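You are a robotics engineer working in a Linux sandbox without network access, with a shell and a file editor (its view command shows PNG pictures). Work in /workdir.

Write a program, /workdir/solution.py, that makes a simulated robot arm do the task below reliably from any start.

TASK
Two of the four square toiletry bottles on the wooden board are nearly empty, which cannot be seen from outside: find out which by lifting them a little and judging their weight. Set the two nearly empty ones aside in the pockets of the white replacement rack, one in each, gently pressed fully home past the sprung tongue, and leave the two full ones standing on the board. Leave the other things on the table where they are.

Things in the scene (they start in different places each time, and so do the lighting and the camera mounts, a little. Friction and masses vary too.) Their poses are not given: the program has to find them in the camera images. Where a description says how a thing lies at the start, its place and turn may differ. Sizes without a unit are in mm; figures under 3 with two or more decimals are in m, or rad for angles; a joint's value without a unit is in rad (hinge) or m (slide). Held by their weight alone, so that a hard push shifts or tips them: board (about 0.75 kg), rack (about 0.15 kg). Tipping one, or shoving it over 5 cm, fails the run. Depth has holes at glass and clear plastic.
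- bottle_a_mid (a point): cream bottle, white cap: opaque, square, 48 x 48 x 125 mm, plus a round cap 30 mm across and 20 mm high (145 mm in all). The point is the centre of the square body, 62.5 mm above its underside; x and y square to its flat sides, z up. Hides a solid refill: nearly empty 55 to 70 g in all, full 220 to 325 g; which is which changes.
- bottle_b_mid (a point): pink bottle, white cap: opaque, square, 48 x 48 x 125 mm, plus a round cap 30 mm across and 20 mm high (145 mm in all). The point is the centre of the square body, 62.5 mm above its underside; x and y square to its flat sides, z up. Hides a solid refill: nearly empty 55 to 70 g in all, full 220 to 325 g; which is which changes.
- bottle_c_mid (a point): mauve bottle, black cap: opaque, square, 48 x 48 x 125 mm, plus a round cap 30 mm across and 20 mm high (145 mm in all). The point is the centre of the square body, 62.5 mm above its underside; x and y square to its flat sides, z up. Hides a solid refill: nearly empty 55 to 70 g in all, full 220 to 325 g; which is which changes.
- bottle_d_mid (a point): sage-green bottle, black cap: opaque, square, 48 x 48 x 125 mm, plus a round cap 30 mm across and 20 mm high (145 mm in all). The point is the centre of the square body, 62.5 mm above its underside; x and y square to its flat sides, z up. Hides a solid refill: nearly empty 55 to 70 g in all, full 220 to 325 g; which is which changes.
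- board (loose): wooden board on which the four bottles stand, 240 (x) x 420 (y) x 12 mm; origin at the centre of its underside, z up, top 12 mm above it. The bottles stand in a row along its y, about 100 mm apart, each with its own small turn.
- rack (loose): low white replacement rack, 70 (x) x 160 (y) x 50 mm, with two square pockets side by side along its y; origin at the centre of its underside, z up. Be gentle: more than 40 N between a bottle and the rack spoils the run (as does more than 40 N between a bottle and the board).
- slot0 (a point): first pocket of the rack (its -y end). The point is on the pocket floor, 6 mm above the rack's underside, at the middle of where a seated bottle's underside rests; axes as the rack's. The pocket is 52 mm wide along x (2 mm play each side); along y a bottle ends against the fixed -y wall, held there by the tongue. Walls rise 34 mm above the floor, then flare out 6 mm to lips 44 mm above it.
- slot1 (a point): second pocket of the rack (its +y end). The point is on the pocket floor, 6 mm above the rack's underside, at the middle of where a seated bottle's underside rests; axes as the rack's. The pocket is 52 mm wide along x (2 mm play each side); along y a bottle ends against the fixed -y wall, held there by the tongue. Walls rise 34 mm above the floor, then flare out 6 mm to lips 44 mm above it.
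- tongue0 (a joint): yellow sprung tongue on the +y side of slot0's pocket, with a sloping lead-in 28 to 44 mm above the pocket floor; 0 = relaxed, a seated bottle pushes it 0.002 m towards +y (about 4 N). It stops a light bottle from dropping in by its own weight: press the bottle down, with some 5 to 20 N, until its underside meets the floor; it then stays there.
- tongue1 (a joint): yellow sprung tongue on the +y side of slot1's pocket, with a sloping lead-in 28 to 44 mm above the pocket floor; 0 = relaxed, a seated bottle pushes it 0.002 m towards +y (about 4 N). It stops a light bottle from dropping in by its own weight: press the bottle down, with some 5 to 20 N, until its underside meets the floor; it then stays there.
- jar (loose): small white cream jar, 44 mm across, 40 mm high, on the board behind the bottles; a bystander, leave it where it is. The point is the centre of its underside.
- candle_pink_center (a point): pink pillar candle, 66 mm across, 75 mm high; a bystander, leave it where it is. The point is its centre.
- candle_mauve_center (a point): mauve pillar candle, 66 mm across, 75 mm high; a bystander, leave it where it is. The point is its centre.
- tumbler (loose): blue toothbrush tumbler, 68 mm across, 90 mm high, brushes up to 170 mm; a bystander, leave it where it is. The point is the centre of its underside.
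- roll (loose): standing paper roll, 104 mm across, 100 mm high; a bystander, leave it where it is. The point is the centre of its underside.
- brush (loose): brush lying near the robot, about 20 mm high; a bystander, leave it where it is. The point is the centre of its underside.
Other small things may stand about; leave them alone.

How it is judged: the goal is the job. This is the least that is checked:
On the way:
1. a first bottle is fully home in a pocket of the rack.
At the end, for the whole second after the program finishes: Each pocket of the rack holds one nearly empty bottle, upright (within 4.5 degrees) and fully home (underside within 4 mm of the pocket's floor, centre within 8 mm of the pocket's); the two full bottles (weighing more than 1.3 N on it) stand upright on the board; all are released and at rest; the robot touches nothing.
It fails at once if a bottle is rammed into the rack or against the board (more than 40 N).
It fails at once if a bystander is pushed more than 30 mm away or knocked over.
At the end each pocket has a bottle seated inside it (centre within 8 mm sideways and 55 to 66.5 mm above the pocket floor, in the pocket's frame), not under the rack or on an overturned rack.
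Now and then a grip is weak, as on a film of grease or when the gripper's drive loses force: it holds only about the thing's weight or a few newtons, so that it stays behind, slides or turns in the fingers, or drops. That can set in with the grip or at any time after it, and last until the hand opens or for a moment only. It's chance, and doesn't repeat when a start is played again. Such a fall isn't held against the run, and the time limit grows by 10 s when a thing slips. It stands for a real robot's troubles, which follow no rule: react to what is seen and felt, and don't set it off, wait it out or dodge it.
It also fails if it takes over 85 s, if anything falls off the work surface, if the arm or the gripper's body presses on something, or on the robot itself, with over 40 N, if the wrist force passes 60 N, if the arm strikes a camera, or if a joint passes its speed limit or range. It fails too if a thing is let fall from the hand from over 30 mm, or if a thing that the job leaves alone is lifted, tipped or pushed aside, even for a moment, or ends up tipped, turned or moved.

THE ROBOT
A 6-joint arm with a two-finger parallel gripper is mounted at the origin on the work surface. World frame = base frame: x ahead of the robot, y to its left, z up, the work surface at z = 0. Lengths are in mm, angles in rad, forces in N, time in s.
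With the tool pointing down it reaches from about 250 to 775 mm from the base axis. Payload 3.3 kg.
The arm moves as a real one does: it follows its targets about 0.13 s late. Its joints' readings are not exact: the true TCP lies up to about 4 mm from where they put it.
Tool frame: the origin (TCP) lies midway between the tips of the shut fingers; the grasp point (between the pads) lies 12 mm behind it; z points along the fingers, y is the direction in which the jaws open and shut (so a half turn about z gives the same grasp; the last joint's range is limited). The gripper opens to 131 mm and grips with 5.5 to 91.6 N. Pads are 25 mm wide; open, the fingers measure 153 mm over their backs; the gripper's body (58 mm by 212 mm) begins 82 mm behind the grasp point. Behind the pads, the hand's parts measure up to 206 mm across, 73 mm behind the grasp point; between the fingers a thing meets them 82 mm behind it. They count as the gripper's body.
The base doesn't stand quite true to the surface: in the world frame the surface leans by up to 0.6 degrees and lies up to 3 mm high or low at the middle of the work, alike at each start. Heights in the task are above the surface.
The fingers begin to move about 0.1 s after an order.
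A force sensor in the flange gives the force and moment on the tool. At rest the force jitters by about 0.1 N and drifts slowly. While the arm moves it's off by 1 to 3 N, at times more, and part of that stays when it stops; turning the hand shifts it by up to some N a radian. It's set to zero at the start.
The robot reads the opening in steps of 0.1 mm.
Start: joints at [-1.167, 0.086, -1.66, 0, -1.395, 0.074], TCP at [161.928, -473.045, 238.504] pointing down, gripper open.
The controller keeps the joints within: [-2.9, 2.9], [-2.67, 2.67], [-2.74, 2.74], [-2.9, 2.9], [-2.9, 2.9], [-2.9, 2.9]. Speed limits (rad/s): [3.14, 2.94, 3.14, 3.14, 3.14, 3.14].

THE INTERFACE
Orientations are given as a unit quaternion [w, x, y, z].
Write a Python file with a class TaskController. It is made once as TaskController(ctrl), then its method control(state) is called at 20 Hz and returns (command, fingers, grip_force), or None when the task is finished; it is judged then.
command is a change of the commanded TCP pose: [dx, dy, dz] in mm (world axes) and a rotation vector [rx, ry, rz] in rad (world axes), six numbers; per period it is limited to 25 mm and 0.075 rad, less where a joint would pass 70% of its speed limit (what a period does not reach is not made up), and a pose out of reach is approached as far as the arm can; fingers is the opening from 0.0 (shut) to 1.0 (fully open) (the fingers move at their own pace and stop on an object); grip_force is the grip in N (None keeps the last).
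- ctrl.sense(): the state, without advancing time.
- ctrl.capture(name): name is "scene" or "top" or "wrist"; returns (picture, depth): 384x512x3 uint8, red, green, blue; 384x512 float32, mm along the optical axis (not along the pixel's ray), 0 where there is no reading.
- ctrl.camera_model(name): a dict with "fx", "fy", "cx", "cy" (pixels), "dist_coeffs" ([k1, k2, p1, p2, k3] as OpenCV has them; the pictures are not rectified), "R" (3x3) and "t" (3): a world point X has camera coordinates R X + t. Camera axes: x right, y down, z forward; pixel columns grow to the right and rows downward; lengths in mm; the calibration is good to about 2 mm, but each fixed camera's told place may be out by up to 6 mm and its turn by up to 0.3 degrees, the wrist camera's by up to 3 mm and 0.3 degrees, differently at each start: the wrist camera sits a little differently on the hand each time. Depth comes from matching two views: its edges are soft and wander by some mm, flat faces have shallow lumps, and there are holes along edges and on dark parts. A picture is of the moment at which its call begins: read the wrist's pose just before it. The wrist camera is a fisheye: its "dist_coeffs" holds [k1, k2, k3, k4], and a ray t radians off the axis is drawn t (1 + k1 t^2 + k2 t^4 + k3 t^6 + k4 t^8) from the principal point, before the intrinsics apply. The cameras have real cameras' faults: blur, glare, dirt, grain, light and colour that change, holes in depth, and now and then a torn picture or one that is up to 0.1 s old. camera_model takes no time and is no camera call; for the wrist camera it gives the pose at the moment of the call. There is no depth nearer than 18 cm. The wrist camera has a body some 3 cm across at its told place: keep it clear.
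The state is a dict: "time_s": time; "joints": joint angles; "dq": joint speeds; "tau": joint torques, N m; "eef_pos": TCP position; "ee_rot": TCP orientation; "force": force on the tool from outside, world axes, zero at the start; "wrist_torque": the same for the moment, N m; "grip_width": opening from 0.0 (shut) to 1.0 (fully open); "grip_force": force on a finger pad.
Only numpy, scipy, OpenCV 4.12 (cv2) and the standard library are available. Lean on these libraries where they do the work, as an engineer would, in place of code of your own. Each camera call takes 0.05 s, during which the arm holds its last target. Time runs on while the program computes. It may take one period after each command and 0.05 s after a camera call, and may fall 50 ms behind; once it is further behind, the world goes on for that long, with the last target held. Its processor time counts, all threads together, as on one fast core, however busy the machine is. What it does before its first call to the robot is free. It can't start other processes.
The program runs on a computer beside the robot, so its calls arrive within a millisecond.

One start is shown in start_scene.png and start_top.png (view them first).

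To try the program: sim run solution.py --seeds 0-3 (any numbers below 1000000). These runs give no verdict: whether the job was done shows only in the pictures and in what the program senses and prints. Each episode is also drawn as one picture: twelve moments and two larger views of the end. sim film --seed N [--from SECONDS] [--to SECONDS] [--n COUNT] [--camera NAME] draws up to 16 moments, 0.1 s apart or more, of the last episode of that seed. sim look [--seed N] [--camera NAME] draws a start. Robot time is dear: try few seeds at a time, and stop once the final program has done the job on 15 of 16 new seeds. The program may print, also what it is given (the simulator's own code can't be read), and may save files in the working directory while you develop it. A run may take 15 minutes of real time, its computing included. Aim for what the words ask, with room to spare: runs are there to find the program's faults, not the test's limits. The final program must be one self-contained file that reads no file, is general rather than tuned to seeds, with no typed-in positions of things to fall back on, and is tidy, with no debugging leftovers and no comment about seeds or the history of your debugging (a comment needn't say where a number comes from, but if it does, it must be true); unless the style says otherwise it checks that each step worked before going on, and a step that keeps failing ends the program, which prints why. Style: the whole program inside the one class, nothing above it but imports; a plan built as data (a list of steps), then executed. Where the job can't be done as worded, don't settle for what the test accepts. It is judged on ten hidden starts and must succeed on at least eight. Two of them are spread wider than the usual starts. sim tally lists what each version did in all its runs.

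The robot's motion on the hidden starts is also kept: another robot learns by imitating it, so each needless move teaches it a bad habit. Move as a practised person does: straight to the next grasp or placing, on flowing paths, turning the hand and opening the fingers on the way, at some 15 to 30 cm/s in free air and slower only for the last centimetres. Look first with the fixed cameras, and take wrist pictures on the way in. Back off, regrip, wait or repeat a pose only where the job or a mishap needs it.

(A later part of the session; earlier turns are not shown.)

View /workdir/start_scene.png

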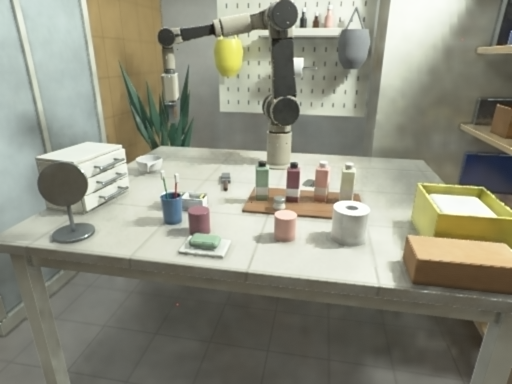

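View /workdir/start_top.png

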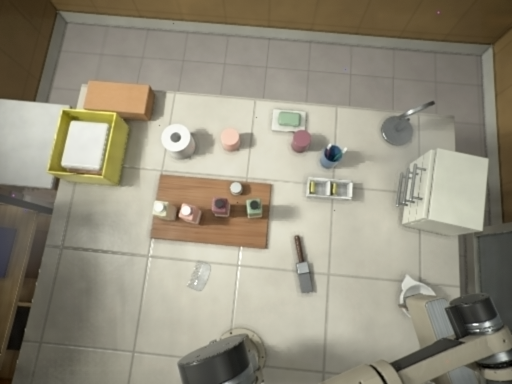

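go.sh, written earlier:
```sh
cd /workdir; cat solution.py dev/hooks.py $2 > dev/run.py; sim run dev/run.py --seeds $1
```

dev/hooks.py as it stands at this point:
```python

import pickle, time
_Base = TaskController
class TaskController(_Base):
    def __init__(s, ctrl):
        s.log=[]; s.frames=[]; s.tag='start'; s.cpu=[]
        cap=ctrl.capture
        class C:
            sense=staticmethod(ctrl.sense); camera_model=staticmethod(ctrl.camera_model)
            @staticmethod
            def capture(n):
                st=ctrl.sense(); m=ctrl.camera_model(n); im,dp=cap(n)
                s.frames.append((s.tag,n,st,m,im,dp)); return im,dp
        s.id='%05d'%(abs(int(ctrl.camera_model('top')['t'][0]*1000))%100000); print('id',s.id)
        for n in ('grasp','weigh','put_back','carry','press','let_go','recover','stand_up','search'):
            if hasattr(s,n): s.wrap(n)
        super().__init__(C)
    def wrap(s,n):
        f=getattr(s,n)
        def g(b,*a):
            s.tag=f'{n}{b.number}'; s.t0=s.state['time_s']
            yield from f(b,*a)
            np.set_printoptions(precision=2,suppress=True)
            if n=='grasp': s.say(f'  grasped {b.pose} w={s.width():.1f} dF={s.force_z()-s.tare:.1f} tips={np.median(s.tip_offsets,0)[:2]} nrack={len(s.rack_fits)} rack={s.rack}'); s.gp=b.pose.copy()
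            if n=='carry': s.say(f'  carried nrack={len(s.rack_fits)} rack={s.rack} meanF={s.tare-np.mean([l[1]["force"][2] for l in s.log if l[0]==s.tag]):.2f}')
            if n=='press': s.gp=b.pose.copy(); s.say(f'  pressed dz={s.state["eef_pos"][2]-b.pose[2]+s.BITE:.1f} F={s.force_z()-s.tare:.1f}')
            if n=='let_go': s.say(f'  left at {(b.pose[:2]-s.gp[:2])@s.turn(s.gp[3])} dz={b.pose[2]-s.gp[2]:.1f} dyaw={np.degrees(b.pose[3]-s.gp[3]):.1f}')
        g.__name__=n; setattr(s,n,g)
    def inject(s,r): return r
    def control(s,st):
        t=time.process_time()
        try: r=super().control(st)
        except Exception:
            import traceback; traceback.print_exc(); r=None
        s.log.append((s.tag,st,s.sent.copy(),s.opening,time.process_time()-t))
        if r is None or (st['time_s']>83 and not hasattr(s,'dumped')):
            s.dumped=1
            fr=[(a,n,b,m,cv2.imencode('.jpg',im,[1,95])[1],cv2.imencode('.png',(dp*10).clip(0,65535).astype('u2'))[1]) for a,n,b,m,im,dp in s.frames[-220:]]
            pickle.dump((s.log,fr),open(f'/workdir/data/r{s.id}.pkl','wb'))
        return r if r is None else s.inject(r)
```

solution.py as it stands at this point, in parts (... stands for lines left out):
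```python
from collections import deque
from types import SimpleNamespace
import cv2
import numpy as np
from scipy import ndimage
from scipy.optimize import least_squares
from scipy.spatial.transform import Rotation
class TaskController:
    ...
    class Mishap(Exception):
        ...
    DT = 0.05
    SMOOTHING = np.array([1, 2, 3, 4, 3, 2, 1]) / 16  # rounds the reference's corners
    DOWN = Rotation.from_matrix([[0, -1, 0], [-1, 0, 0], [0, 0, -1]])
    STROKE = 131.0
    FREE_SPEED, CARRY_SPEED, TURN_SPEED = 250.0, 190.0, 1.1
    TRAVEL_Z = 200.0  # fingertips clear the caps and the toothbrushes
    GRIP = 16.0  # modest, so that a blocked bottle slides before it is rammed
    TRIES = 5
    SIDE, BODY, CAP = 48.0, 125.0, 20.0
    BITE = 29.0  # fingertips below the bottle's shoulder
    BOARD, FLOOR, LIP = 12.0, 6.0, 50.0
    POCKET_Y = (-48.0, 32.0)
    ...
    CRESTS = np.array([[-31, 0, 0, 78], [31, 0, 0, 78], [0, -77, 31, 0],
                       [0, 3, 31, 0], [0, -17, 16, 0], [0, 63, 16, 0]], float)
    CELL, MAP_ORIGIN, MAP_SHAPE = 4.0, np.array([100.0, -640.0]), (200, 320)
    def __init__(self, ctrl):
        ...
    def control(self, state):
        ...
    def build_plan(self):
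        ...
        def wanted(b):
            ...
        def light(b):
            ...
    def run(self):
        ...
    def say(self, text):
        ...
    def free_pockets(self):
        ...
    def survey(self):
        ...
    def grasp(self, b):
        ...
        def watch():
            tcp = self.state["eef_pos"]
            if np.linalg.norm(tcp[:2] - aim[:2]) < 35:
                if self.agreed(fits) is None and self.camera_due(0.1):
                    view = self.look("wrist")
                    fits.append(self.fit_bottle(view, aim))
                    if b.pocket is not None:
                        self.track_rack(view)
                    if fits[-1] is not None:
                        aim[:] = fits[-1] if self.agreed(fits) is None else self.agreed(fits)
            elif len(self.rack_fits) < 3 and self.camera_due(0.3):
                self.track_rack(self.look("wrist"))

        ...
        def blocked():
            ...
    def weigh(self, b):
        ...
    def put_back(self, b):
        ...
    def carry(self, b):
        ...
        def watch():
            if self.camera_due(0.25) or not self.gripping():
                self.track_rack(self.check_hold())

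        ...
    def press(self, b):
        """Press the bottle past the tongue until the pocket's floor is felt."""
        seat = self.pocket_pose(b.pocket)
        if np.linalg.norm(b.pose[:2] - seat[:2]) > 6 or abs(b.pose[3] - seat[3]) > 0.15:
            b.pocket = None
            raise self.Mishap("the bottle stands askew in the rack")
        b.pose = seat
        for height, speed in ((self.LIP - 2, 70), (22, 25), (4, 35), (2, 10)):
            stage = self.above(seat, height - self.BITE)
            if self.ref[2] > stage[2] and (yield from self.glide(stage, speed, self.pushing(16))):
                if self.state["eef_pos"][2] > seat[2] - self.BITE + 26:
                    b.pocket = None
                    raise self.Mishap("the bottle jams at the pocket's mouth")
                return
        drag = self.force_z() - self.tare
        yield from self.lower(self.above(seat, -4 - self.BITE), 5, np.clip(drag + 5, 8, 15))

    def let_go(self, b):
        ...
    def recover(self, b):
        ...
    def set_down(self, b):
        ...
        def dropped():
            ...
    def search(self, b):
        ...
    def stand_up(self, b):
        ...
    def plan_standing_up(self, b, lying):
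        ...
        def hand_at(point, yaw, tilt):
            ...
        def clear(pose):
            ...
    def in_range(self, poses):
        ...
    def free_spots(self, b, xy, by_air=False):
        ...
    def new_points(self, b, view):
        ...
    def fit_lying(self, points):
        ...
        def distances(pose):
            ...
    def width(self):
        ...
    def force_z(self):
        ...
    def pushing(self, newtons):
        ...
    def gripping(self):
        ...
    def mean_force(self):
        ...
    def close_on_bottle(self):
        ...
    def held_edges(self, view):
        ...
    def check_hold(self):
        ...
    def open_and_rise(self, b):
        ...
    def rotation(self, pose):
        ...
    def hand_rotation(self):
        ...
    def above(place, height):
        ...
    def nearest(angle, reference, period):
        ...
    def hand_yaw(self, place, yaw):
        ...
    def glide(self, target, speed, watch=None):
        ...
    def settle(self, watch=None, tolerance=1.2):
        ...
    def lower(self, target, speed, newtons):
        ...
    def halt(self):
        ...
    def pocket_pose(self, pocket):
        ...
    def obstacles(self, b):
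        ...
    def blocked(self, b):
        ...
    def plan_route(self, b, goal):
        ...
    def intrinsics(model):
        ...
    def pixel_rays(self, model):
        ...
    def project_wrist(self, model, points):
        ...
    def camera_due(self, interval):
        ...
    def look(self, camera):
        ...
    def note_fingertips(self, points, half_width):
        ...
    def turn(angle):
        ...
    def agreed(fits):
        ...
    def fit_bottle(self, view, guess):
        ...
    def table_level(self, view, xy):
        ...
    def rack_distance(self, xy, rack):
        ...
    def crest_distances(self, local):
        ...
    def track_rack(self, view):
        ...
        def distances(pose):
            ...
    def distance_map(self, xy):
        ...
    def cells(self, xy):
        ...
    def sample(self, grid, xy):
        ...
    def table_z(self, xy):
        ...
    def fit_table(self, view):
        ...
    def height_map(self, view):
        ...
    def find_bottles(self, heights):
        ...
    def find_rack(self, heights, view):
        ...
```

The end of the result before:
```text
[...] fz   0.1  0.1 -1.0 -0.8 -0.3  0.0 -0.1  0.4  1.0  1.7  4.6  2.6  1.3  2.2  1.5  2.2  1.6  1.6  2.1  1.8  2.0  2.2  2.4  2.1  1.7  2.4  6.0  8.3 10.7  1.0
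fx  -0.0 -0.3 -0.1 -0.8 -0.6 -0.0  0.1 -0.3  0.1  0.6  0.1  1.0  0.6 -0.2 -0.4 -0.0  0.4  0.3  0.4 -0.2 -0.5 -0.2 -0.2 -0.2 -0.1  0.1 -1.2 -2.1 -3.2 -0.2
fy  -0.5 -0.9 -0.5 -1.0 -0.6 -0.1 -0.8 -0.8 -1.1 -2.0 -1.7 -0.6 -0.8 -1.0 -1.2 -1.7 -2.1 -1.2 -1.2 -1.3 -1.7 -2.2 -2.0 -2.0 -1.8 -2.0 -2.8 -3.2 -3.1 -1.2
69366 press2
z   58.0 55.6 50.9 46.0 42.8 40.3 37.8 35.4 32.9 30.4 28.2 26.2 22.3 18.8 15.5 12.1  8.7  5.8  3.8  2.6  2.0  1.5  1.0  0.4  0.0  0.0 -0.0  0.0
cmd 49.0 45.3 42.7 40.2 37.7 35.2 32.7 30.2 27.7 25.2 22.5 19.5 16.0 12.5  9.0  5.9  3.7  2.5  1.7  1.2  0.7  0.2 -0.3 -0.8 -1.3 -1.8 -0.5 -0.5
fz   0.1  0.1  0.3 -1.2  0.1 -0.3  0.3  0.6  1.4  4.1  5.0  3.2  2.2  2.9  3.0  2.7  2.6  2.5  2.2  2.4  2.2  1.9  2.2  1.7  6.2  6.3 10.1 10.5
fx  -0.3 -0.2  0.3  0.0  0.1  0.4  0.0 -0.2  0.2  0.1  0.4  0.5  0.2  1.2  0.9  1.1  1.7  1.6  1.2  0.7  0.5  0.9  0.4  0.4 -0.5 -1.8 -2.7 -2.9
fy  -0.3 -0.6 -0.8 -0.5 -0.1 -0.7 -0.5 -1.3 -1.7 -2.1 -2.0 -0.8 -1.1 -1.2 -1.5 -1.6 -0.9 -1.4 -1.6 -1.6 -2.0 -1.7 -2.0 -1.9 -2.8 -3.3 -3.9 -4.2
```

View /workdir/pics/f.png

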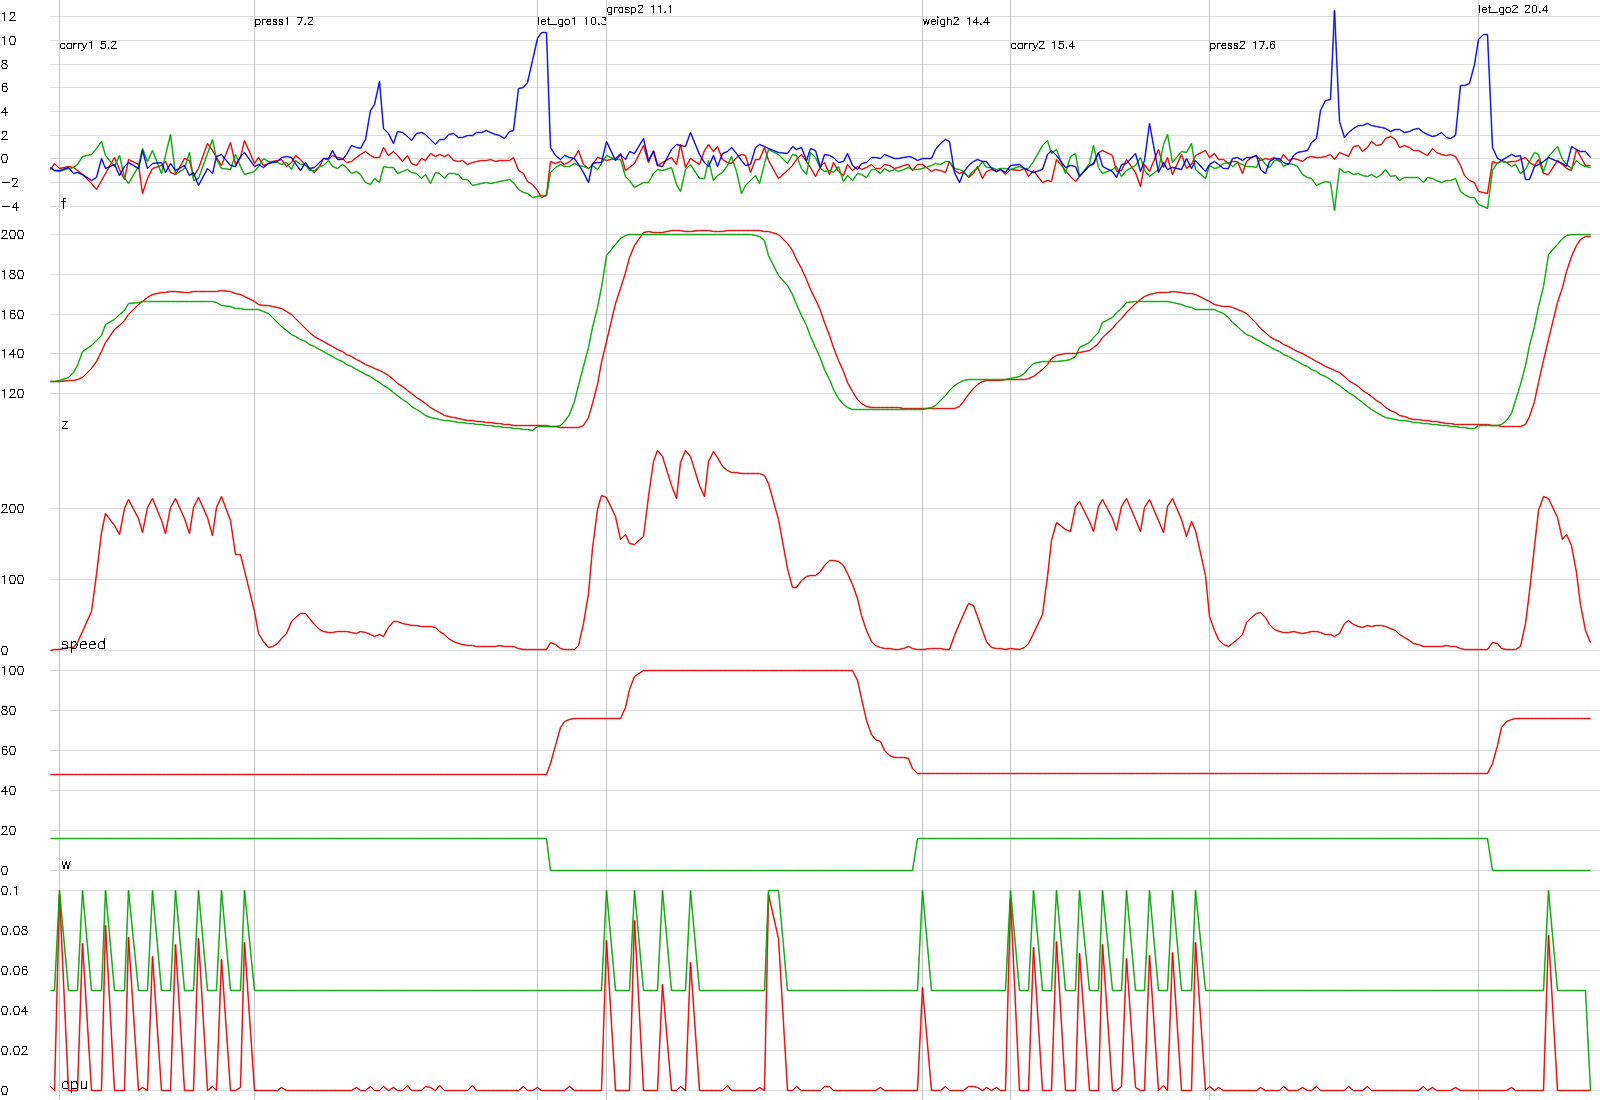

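```bash
cd /workdir; python3 - <<'E'
s=open('solution.py').read()
def rep(a,b):
    global s
    assert s.count(a)==1,(s.count(a),a); s=s.replace(a,b)
rep("(22, 25), (4, 35), (2, 10))","(24, 28), (6, 40), (2, 12))")
rep("self.pushing(16))):","self.pushing(20))):")
rep("self.BITE + 26:","self.BITE + 33:")
rep("self.above(seat, -4 - self.BITE), 5,","self.above(seat, -5 - self.BITE), 6,")
rep("self.camera_due(0.25)","self.camera_due(0.3)")
open('solution.py','w').write(s)
s=open('dev/hooks.py').read()
rep("    def inject(","""    def table_level(s,v,xy):
        s.tl=super().table_level(v,xy); return s.tl
    def inject(""")
rep("dyaw={np","h={b.pose[2]-125-s.tl:.1f} dyaw={np")
open('dev/hooks.py','w').write(s)
E
sh dev/go.sh 3-8
```

```text
seed 3: ran (33.2 s, 0.1 s of it while the program computed)
  peaks (forces smoothed over 0.04 s; joint_speed as a share of its limit): {'wrist_N': 23.06, 'joint_speed': 0.21}
  printed:
    id 34085
    [  4.5 s]   grasped [595.46  29.85 140.57   0.32] w=47.8 dF=0.9 tips=[-1.02  1.16] nrack=3 rack=[ 445.63 -306.66    0.23    0.15]
    [  5.6 s] weigh, bottle 1: the bottle has slipped in the fingers
    [  8.7 s]   grasped [597.5   29.74 140.48   0.33] w=47.8 dF=1.3 tips=[-1.02  1.16] nrack=3 rack=[ 445.63 -306.66    0.23    0.15]
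    [  9.7 s] bottle 1 reads 0.88 N: light
    [ 12.2 s]   carried nrack=11 rack=[ 446.93 -305.44    0.06    0.15] meanF=0.95
    [ 14.7 s]   pressed dz=0.7 F=8.6
    [ 15.5 s]   left at [-0.6  -2.16] dz=0.2 h=6.4 dyaw=1.3
    [ 19.4 s]   grasped [603.59 130.61 141.2    0.18] w=47.8 dF=2.5 tips=[-1.07  0.92] nrack=3 rack=[ 446.6  -305.68    0.01    0.16]
    [ 20.4 s] bottle 2 reads 3.52 N: full
    [ 22.0 s]   left at [ 0.3  -0.12] dz=0.2 h=12.5 dyaw=0.5
    [ 24.2 s]   grasped [553.62 229.47 142.05   0.15] w=48.3 dF=-0.3 tips=[-1.05  1.07] nrack=3 rack=[ 446.6  -305.68    0.01    0.16]
    [ 25.2 s] bottle 3 reads 1.03 N: light
    [ 28.4 s]   carried nrack=9 rack=[ 446.48 -304.08    0.24    0.15] meanF=1.34
    [ 30.6 s]   pressed dz=2.4 F=11.2
    [ 31.4 s]   left at [ 0.25 -1.97] dz=0.7 h=6.5 dyaw=-0.6
    [ 31.4 s] done: both nearly empty bottles are home in the rack
seed 4: ran (32.17 s, 0.12 s of it while the program computed)
  peaks (forces smoothed over 0.04 s; joint_speed as a share of its limit): {'wrist_N': 19.49, 'joint_speed': 0.29}
  printed:
    id 14601
    [  3.9 s]   grasped [ 508.03 -117.06  136.48   -0.12] w=47.8 dF=2.0 tips=[1.13 1.04] nrack=3 rack=[ 525.16 -302.86   -1.82   -0.16]
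    [  4.8 s] bottle 1 reads 1.28 N: light
    [  6.7 s]   carried nrack=9 rack=[ 526.99 -302.03   -2.01   -0.16] meanF=1.28
    [  9.2 s]   pressed dz=0.2 F=8.0
    [  9.9 s]   left at [ 0.47 -0.56] dz=-0.5 h=5.9 dyaw=-0.7
    [ 13.2 s]   grasped [535.68 -15.57 137.3   -0.31] w=47.8 dF=3.0 tips=[1.1  0.99] nrack=3 rack=[ 527.64 -299.75   -2.     -0.16]
    [ 14.2 s] bottle 2 reads 3.29 N: full
    [ 15.7 s]   left at [0.32 0.47] dz=-0.2 h=11.7 dyaw=0.5
    [ 18.1 s]   grasped [521.57  91.98 138.11  -0.18] w=47.8 dF=2.4 tips=[1.07 1.1 ] nrack=3 rack=[ 527.64 -299.75   -2.     -0.16]
    [ 19.0 s] bottle 3 reads 3.11 N: full
    [ 20.4 s]   left at [1.49 0.56] dz=-0.1 h=12.3 dyaw=-0.2
    [ 22.6 s]   grasped [565.46 190.44 139.03  -0.05] w=47.8 dF=0.3 tips=[1.07 1.08] nrack=3 rack=[ 527.64 -299.75   -2.     -0.16]
    [ 23.6 s] bottle 4 reads 1.00 N: light
    [ 27.1 s]   carried nrack=9 rack=[ 527.42 -298.27   -1.97   -0.15] meanF=1.19
    [ 29.6 s]   pressed dz=0.5 F=8.5
    [ 30.4 s]   left at [ 0.61 -0.07] dz=-0.0 h=5.7 dyaw=-0.3
    [ 30.4 s] done: both nearly empty bottles are home in the rack
seed 5: ran (33.67 s, 0.12 s of it while the program computed)
  peaks (forces smoothed over 0.04 s; joint_speed as a share of its limit): {'wrist_N': 20.57, 'joint_speed': 0.31}
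  printed:
    id 12526
    [  4.4 s]   grasped [476.9   46.88 139.36   0.31] w=48.2 dF=-0.5 tips=[2.28 1.73] nrack=3 rack=[ 619.8  -149.75    1.79   -0.1 ]
    [  6.4 s] bottle 1 reads 2.36 N: full
    [  7.7 s]   left at [0.01 0.23] dz=-0.2 h=11.4 dyaw=2.7
    [ 10.1 s]   grasped [459.59 158.6  140.3   -0.01] w=47.8 dF=1.1 tips=[2.32 1.68] nrack=3 rack=[ 619.8  -149.75    1.79   -0.1 ]
    [ 11.0 s] bottle 2 reads 0.75 N: light
    [ 13.7 s]   carried nrack=12 rack=[ 621.33 -146.85    1.5    -0.1 ] meanF=0.95
    [ 16.3 s]   pressed dz=-0.4 F=8.9
    [ 17.1 s]   left at [0.36 0.47] dz=-1.0 h=5.5 dyaw=-1.4
    [ 20.9 s]   grasped [467.52 260.89 141.06  -0.1 ] w=47.8 dF=0.5 tips=[2.28 1.67] nrack=3 rack=[ 621.69 -144.22    1.57   -0.11]
    [ 21.9 s] weigh, bottle 3: the bottle has slipped in the fingers
    [ 25.0 s]   grasped [469.29 261.97 141.09  -0.11] w=47.8 dF=0.4 tips=[2.28 1.67] nrack=3 rack=[ 621.69 -144.22    1.57   -0.11]
    [ 25.9 s] bottle 3 reads 0.91 N: light
    [ 28.6 s]   carried nrack=9 rack=[ 621.3  -142.3     1.51   -0.1 ] meanF=0.77
    [ 31.1 s]   pressed dz=0.2 F=8.8
    [ 31.9 s]   left at [ 0.05 -0.45] dz=-0.2 h=5.6 dyaw=-0.1
    [ 31.9 s] done: both nearly empty bottles are home in the rack
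seed 6: ran (35.23 s, 0.17 s of it while the program computed)
  peaks (forces smoothed over 0.04 s; joint_speed as a share of its limit): {'wrist_N': 9.86, 'joint_speed': 0.27}
  printed:
    id 22958
    [  5.0 s]   grasped [677.79  84.   143.17   0.26] w=48.0 dF=1.0 tips=[-1.09  1.69] nrack=3 rack=[ 513.32 -207.82    3.9    -0.22]
    [  6.0 s] bottle 1 reads 3.33 N: full
    [  7.6 s]   left at [0.52 0.21] dz=-0.1 h=12.0 dyaw=-1.2
    [  9.8 s]   grasped [635.96 164.66 143.71   0.23] w=48.3 dF=0.7 tips=[-1.25  1.99] nrack=3 rack=[ 513.32 -207.82    3.9    -0.22]
    [ 10.8 s] bottle 2 reads 0.82 N: light
    [ 13.6 s]   carried nrack=11 rack=[ 515.4  -206.21    3.56   -0.22] meanF=0.62
    [ 16.2 s]   pressed dz=0.2 F=8.8
    [ 17.0 s]   left at [ 0.23 -3.6 ] dz=-0.7 h=5.8 dyaw=0.7
    [ 20.9 s]   grasped [563.88 267.27 144.59   0.46] w=47.8 dF=1.0 tips=[-1.05  1.93] nrack=3 rack=[ 515.74 -206.98    3.61   -0.21]
    [ 21.9 s] bottle 3 reads 2.91 N: full
    [ 23.5 s]   left at [ 0.54 -0.63] dz=-0.3 h=12.3 dyaw=0.4
    [ 25.7 s]   grasped [542.5  348.76 145.13   0.51] w=47.8 dF=0.9 tips=[-1.05  1.89] nrack=3 rack=[ 515.74 -206.98    3.61   -0.21]
    [ 26.7 s] bottle 4 reads 1.32 N: light
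    [ 30.3 s]   carried nrack=10 rack=[ 515.62 -205.31    3.55   -0.22] meanF=1.38
    [ 32.6 s]   pressed dz=1.1 F=9.2
    [ 33.4 s]   left at [ 0.18 -4.07] dz=-0.0 h=5.8 dyaw=0.3
    [ 33.4 s] done: both nearly empty bottles are home in the rack
seed 7: ran (36.18 s, 0.13 s of it while the program computed)
  peaks (forces smoothed over 0.04 s; joint_speed as a share of its limit): {'wrist_N': 11.68, 'joint_speed': 0.38}
  printed:
    id 60154
    [  4.1 s]   grasped [439.14 -39.6  140.54  -0.3 ] w=48.1 dF=0.8 tips=[0.31 0.26] nrack=3 rack=[ 586.34 -283.93    2.52    0.  ]
    [  6.1 s] bottle 1 reads 2.11 N: full
    [  7.3 s]   left at [-0.11  0.85] dz=-0.2 h=11.7 dyaw=1.2
    [  9.8 s]   grasped [507.16  29.28 141.27  -0.2 ] w=48.0 dF=0.3 tips=[0.3  0.26] nrack=3 rack=[ 586.34 -283.93    2.52    0.  ]
    [ 10.8 s] bottle 2 reads 0.89 N: light
    [ 13.2 s]   carried nrack=11 rack=[ 588.12 -283.78    2.03    0.  ] meanF=0.82
    [ 15.8 s]   pressed dz=0.0 F=9.6
    [ 16.6 s]   left at [0.28 0.  ] dz=-0.7 h=5.7 dyaw=0.9
    [ 20.4 s]   grasped [523.39 134.16 142.1   -0.59] w=47.8 dF=1.1 tips=[0.25 0.25] nrack=3 rack=[ 587.76 -280.58    2.21    0.03]
    [ 21.3 s] bottle 3 reads 3.20 N: full
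    [ 22.9 s]   left at [-0.01 -0.32] dz=-0.2 h=11.4 dyaw=0.2
    [ 25.4 s]   grasped [610.47 209.38 142.82  -0.44] w=47.8 dF=0.4 tips=[0.08 0.25] nrack=3 rack=[ 587.76 -280.58    2.21    0.03]
    [ 26.4 s] bottle 4 reads 1.15 N: light
    [ 31.1 s]   carried nrack=12 rack=[ 587.74 -279.42    2.32    0.03] meanF=1.07
    [ 33.6 s]   pressed dz=0.2 F=8.4
    [ 34.4 s]   left at [0.17 0.19] dz=-0.3 h=5.8 dyaw=-1.5
    [ 34.4 s] done: both nearly empty bottles are home in the rack
seed 8: ran (30.42 s, 0.12 s of it while the program computed)
  peaks (forces smoothed over 0.04 s; joint_speed as a share of its limit): {'wrist_N': 9.35, 'joint_speed': 0.24}
  printed:
    id 12912
    [  4.7 s]   grasped [497.   115.11 141.13   0.2 ] w=47.8 dF=1.6 tips=[-2.17  0.15] nrack=3 rack=[ 602.78 -266.49    0.93   -0.2 ]
    [  5.7 s] bottle 1 reads 0.80 N: light
    [  8.4 s]   carried nrack=11 rack=[ 603.35 -263.86    1.3    -0.2 ] meanF=0.71
    [ 11.0 s]   pressed dz=0.0 F=8.4
    [ 11.8 s]   left at [ 0.25 -0.48] dz=-0.5 h=5.8 dyaw=-0.4
    [ 15.8 s]   grasped [419.97 196.63 141.66   0.42] w=47.8 dF=2.5 tips=[-1.84  0.13] nrack=3 rack=[ 603.86 -261.91    1.32   -0.21]
    [ 16.8 s] bottle 2 reads 3.34 N: full
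    [ 18.3 s]   left at [-0.02 -0.23] dz=0.1 h=12.0 dyaw=0.9
    [ 20.6 s]   grasped [392.93 286.86 142.41   0.27] w=47.8 dF=0.1 tips=[-1.82  0.12] nrack=3 rack=[ 603.86 -261.91    1.32   -0.21]
    [ 21.5 s] bottle 3 reads 1.17 N: light
    [ 25.4 s]   carried nrack=10 rack=[ 603.75 -260.38    1.32   -0.2 ] meanF=1.00
    [ 27.9 s]   pressed dz=0.5 F=8.6
    [ 28.7 s]   left at [0.03 0.37] dz=0.1 h=5.9 dyaw=0.7
    [ 28.7 s] done: both nearly empty bottles are home in the rack
seed 3 drawn, picture: /workdir/pics/film_21_3.png
seed 4 drawn, picture: /workdir/pics/film_21_4.png
seed 5 drawn, picture: /workdir/pics/film_21_5.png
seed 6 drawn, picture: /workdir/pics/film_21_6.png
seed 7 drawn, picture: /workdir/pics/film_21_7.png
seed 8 drawn, picture: /workdir/pics/film_21_8.png
6 run
```

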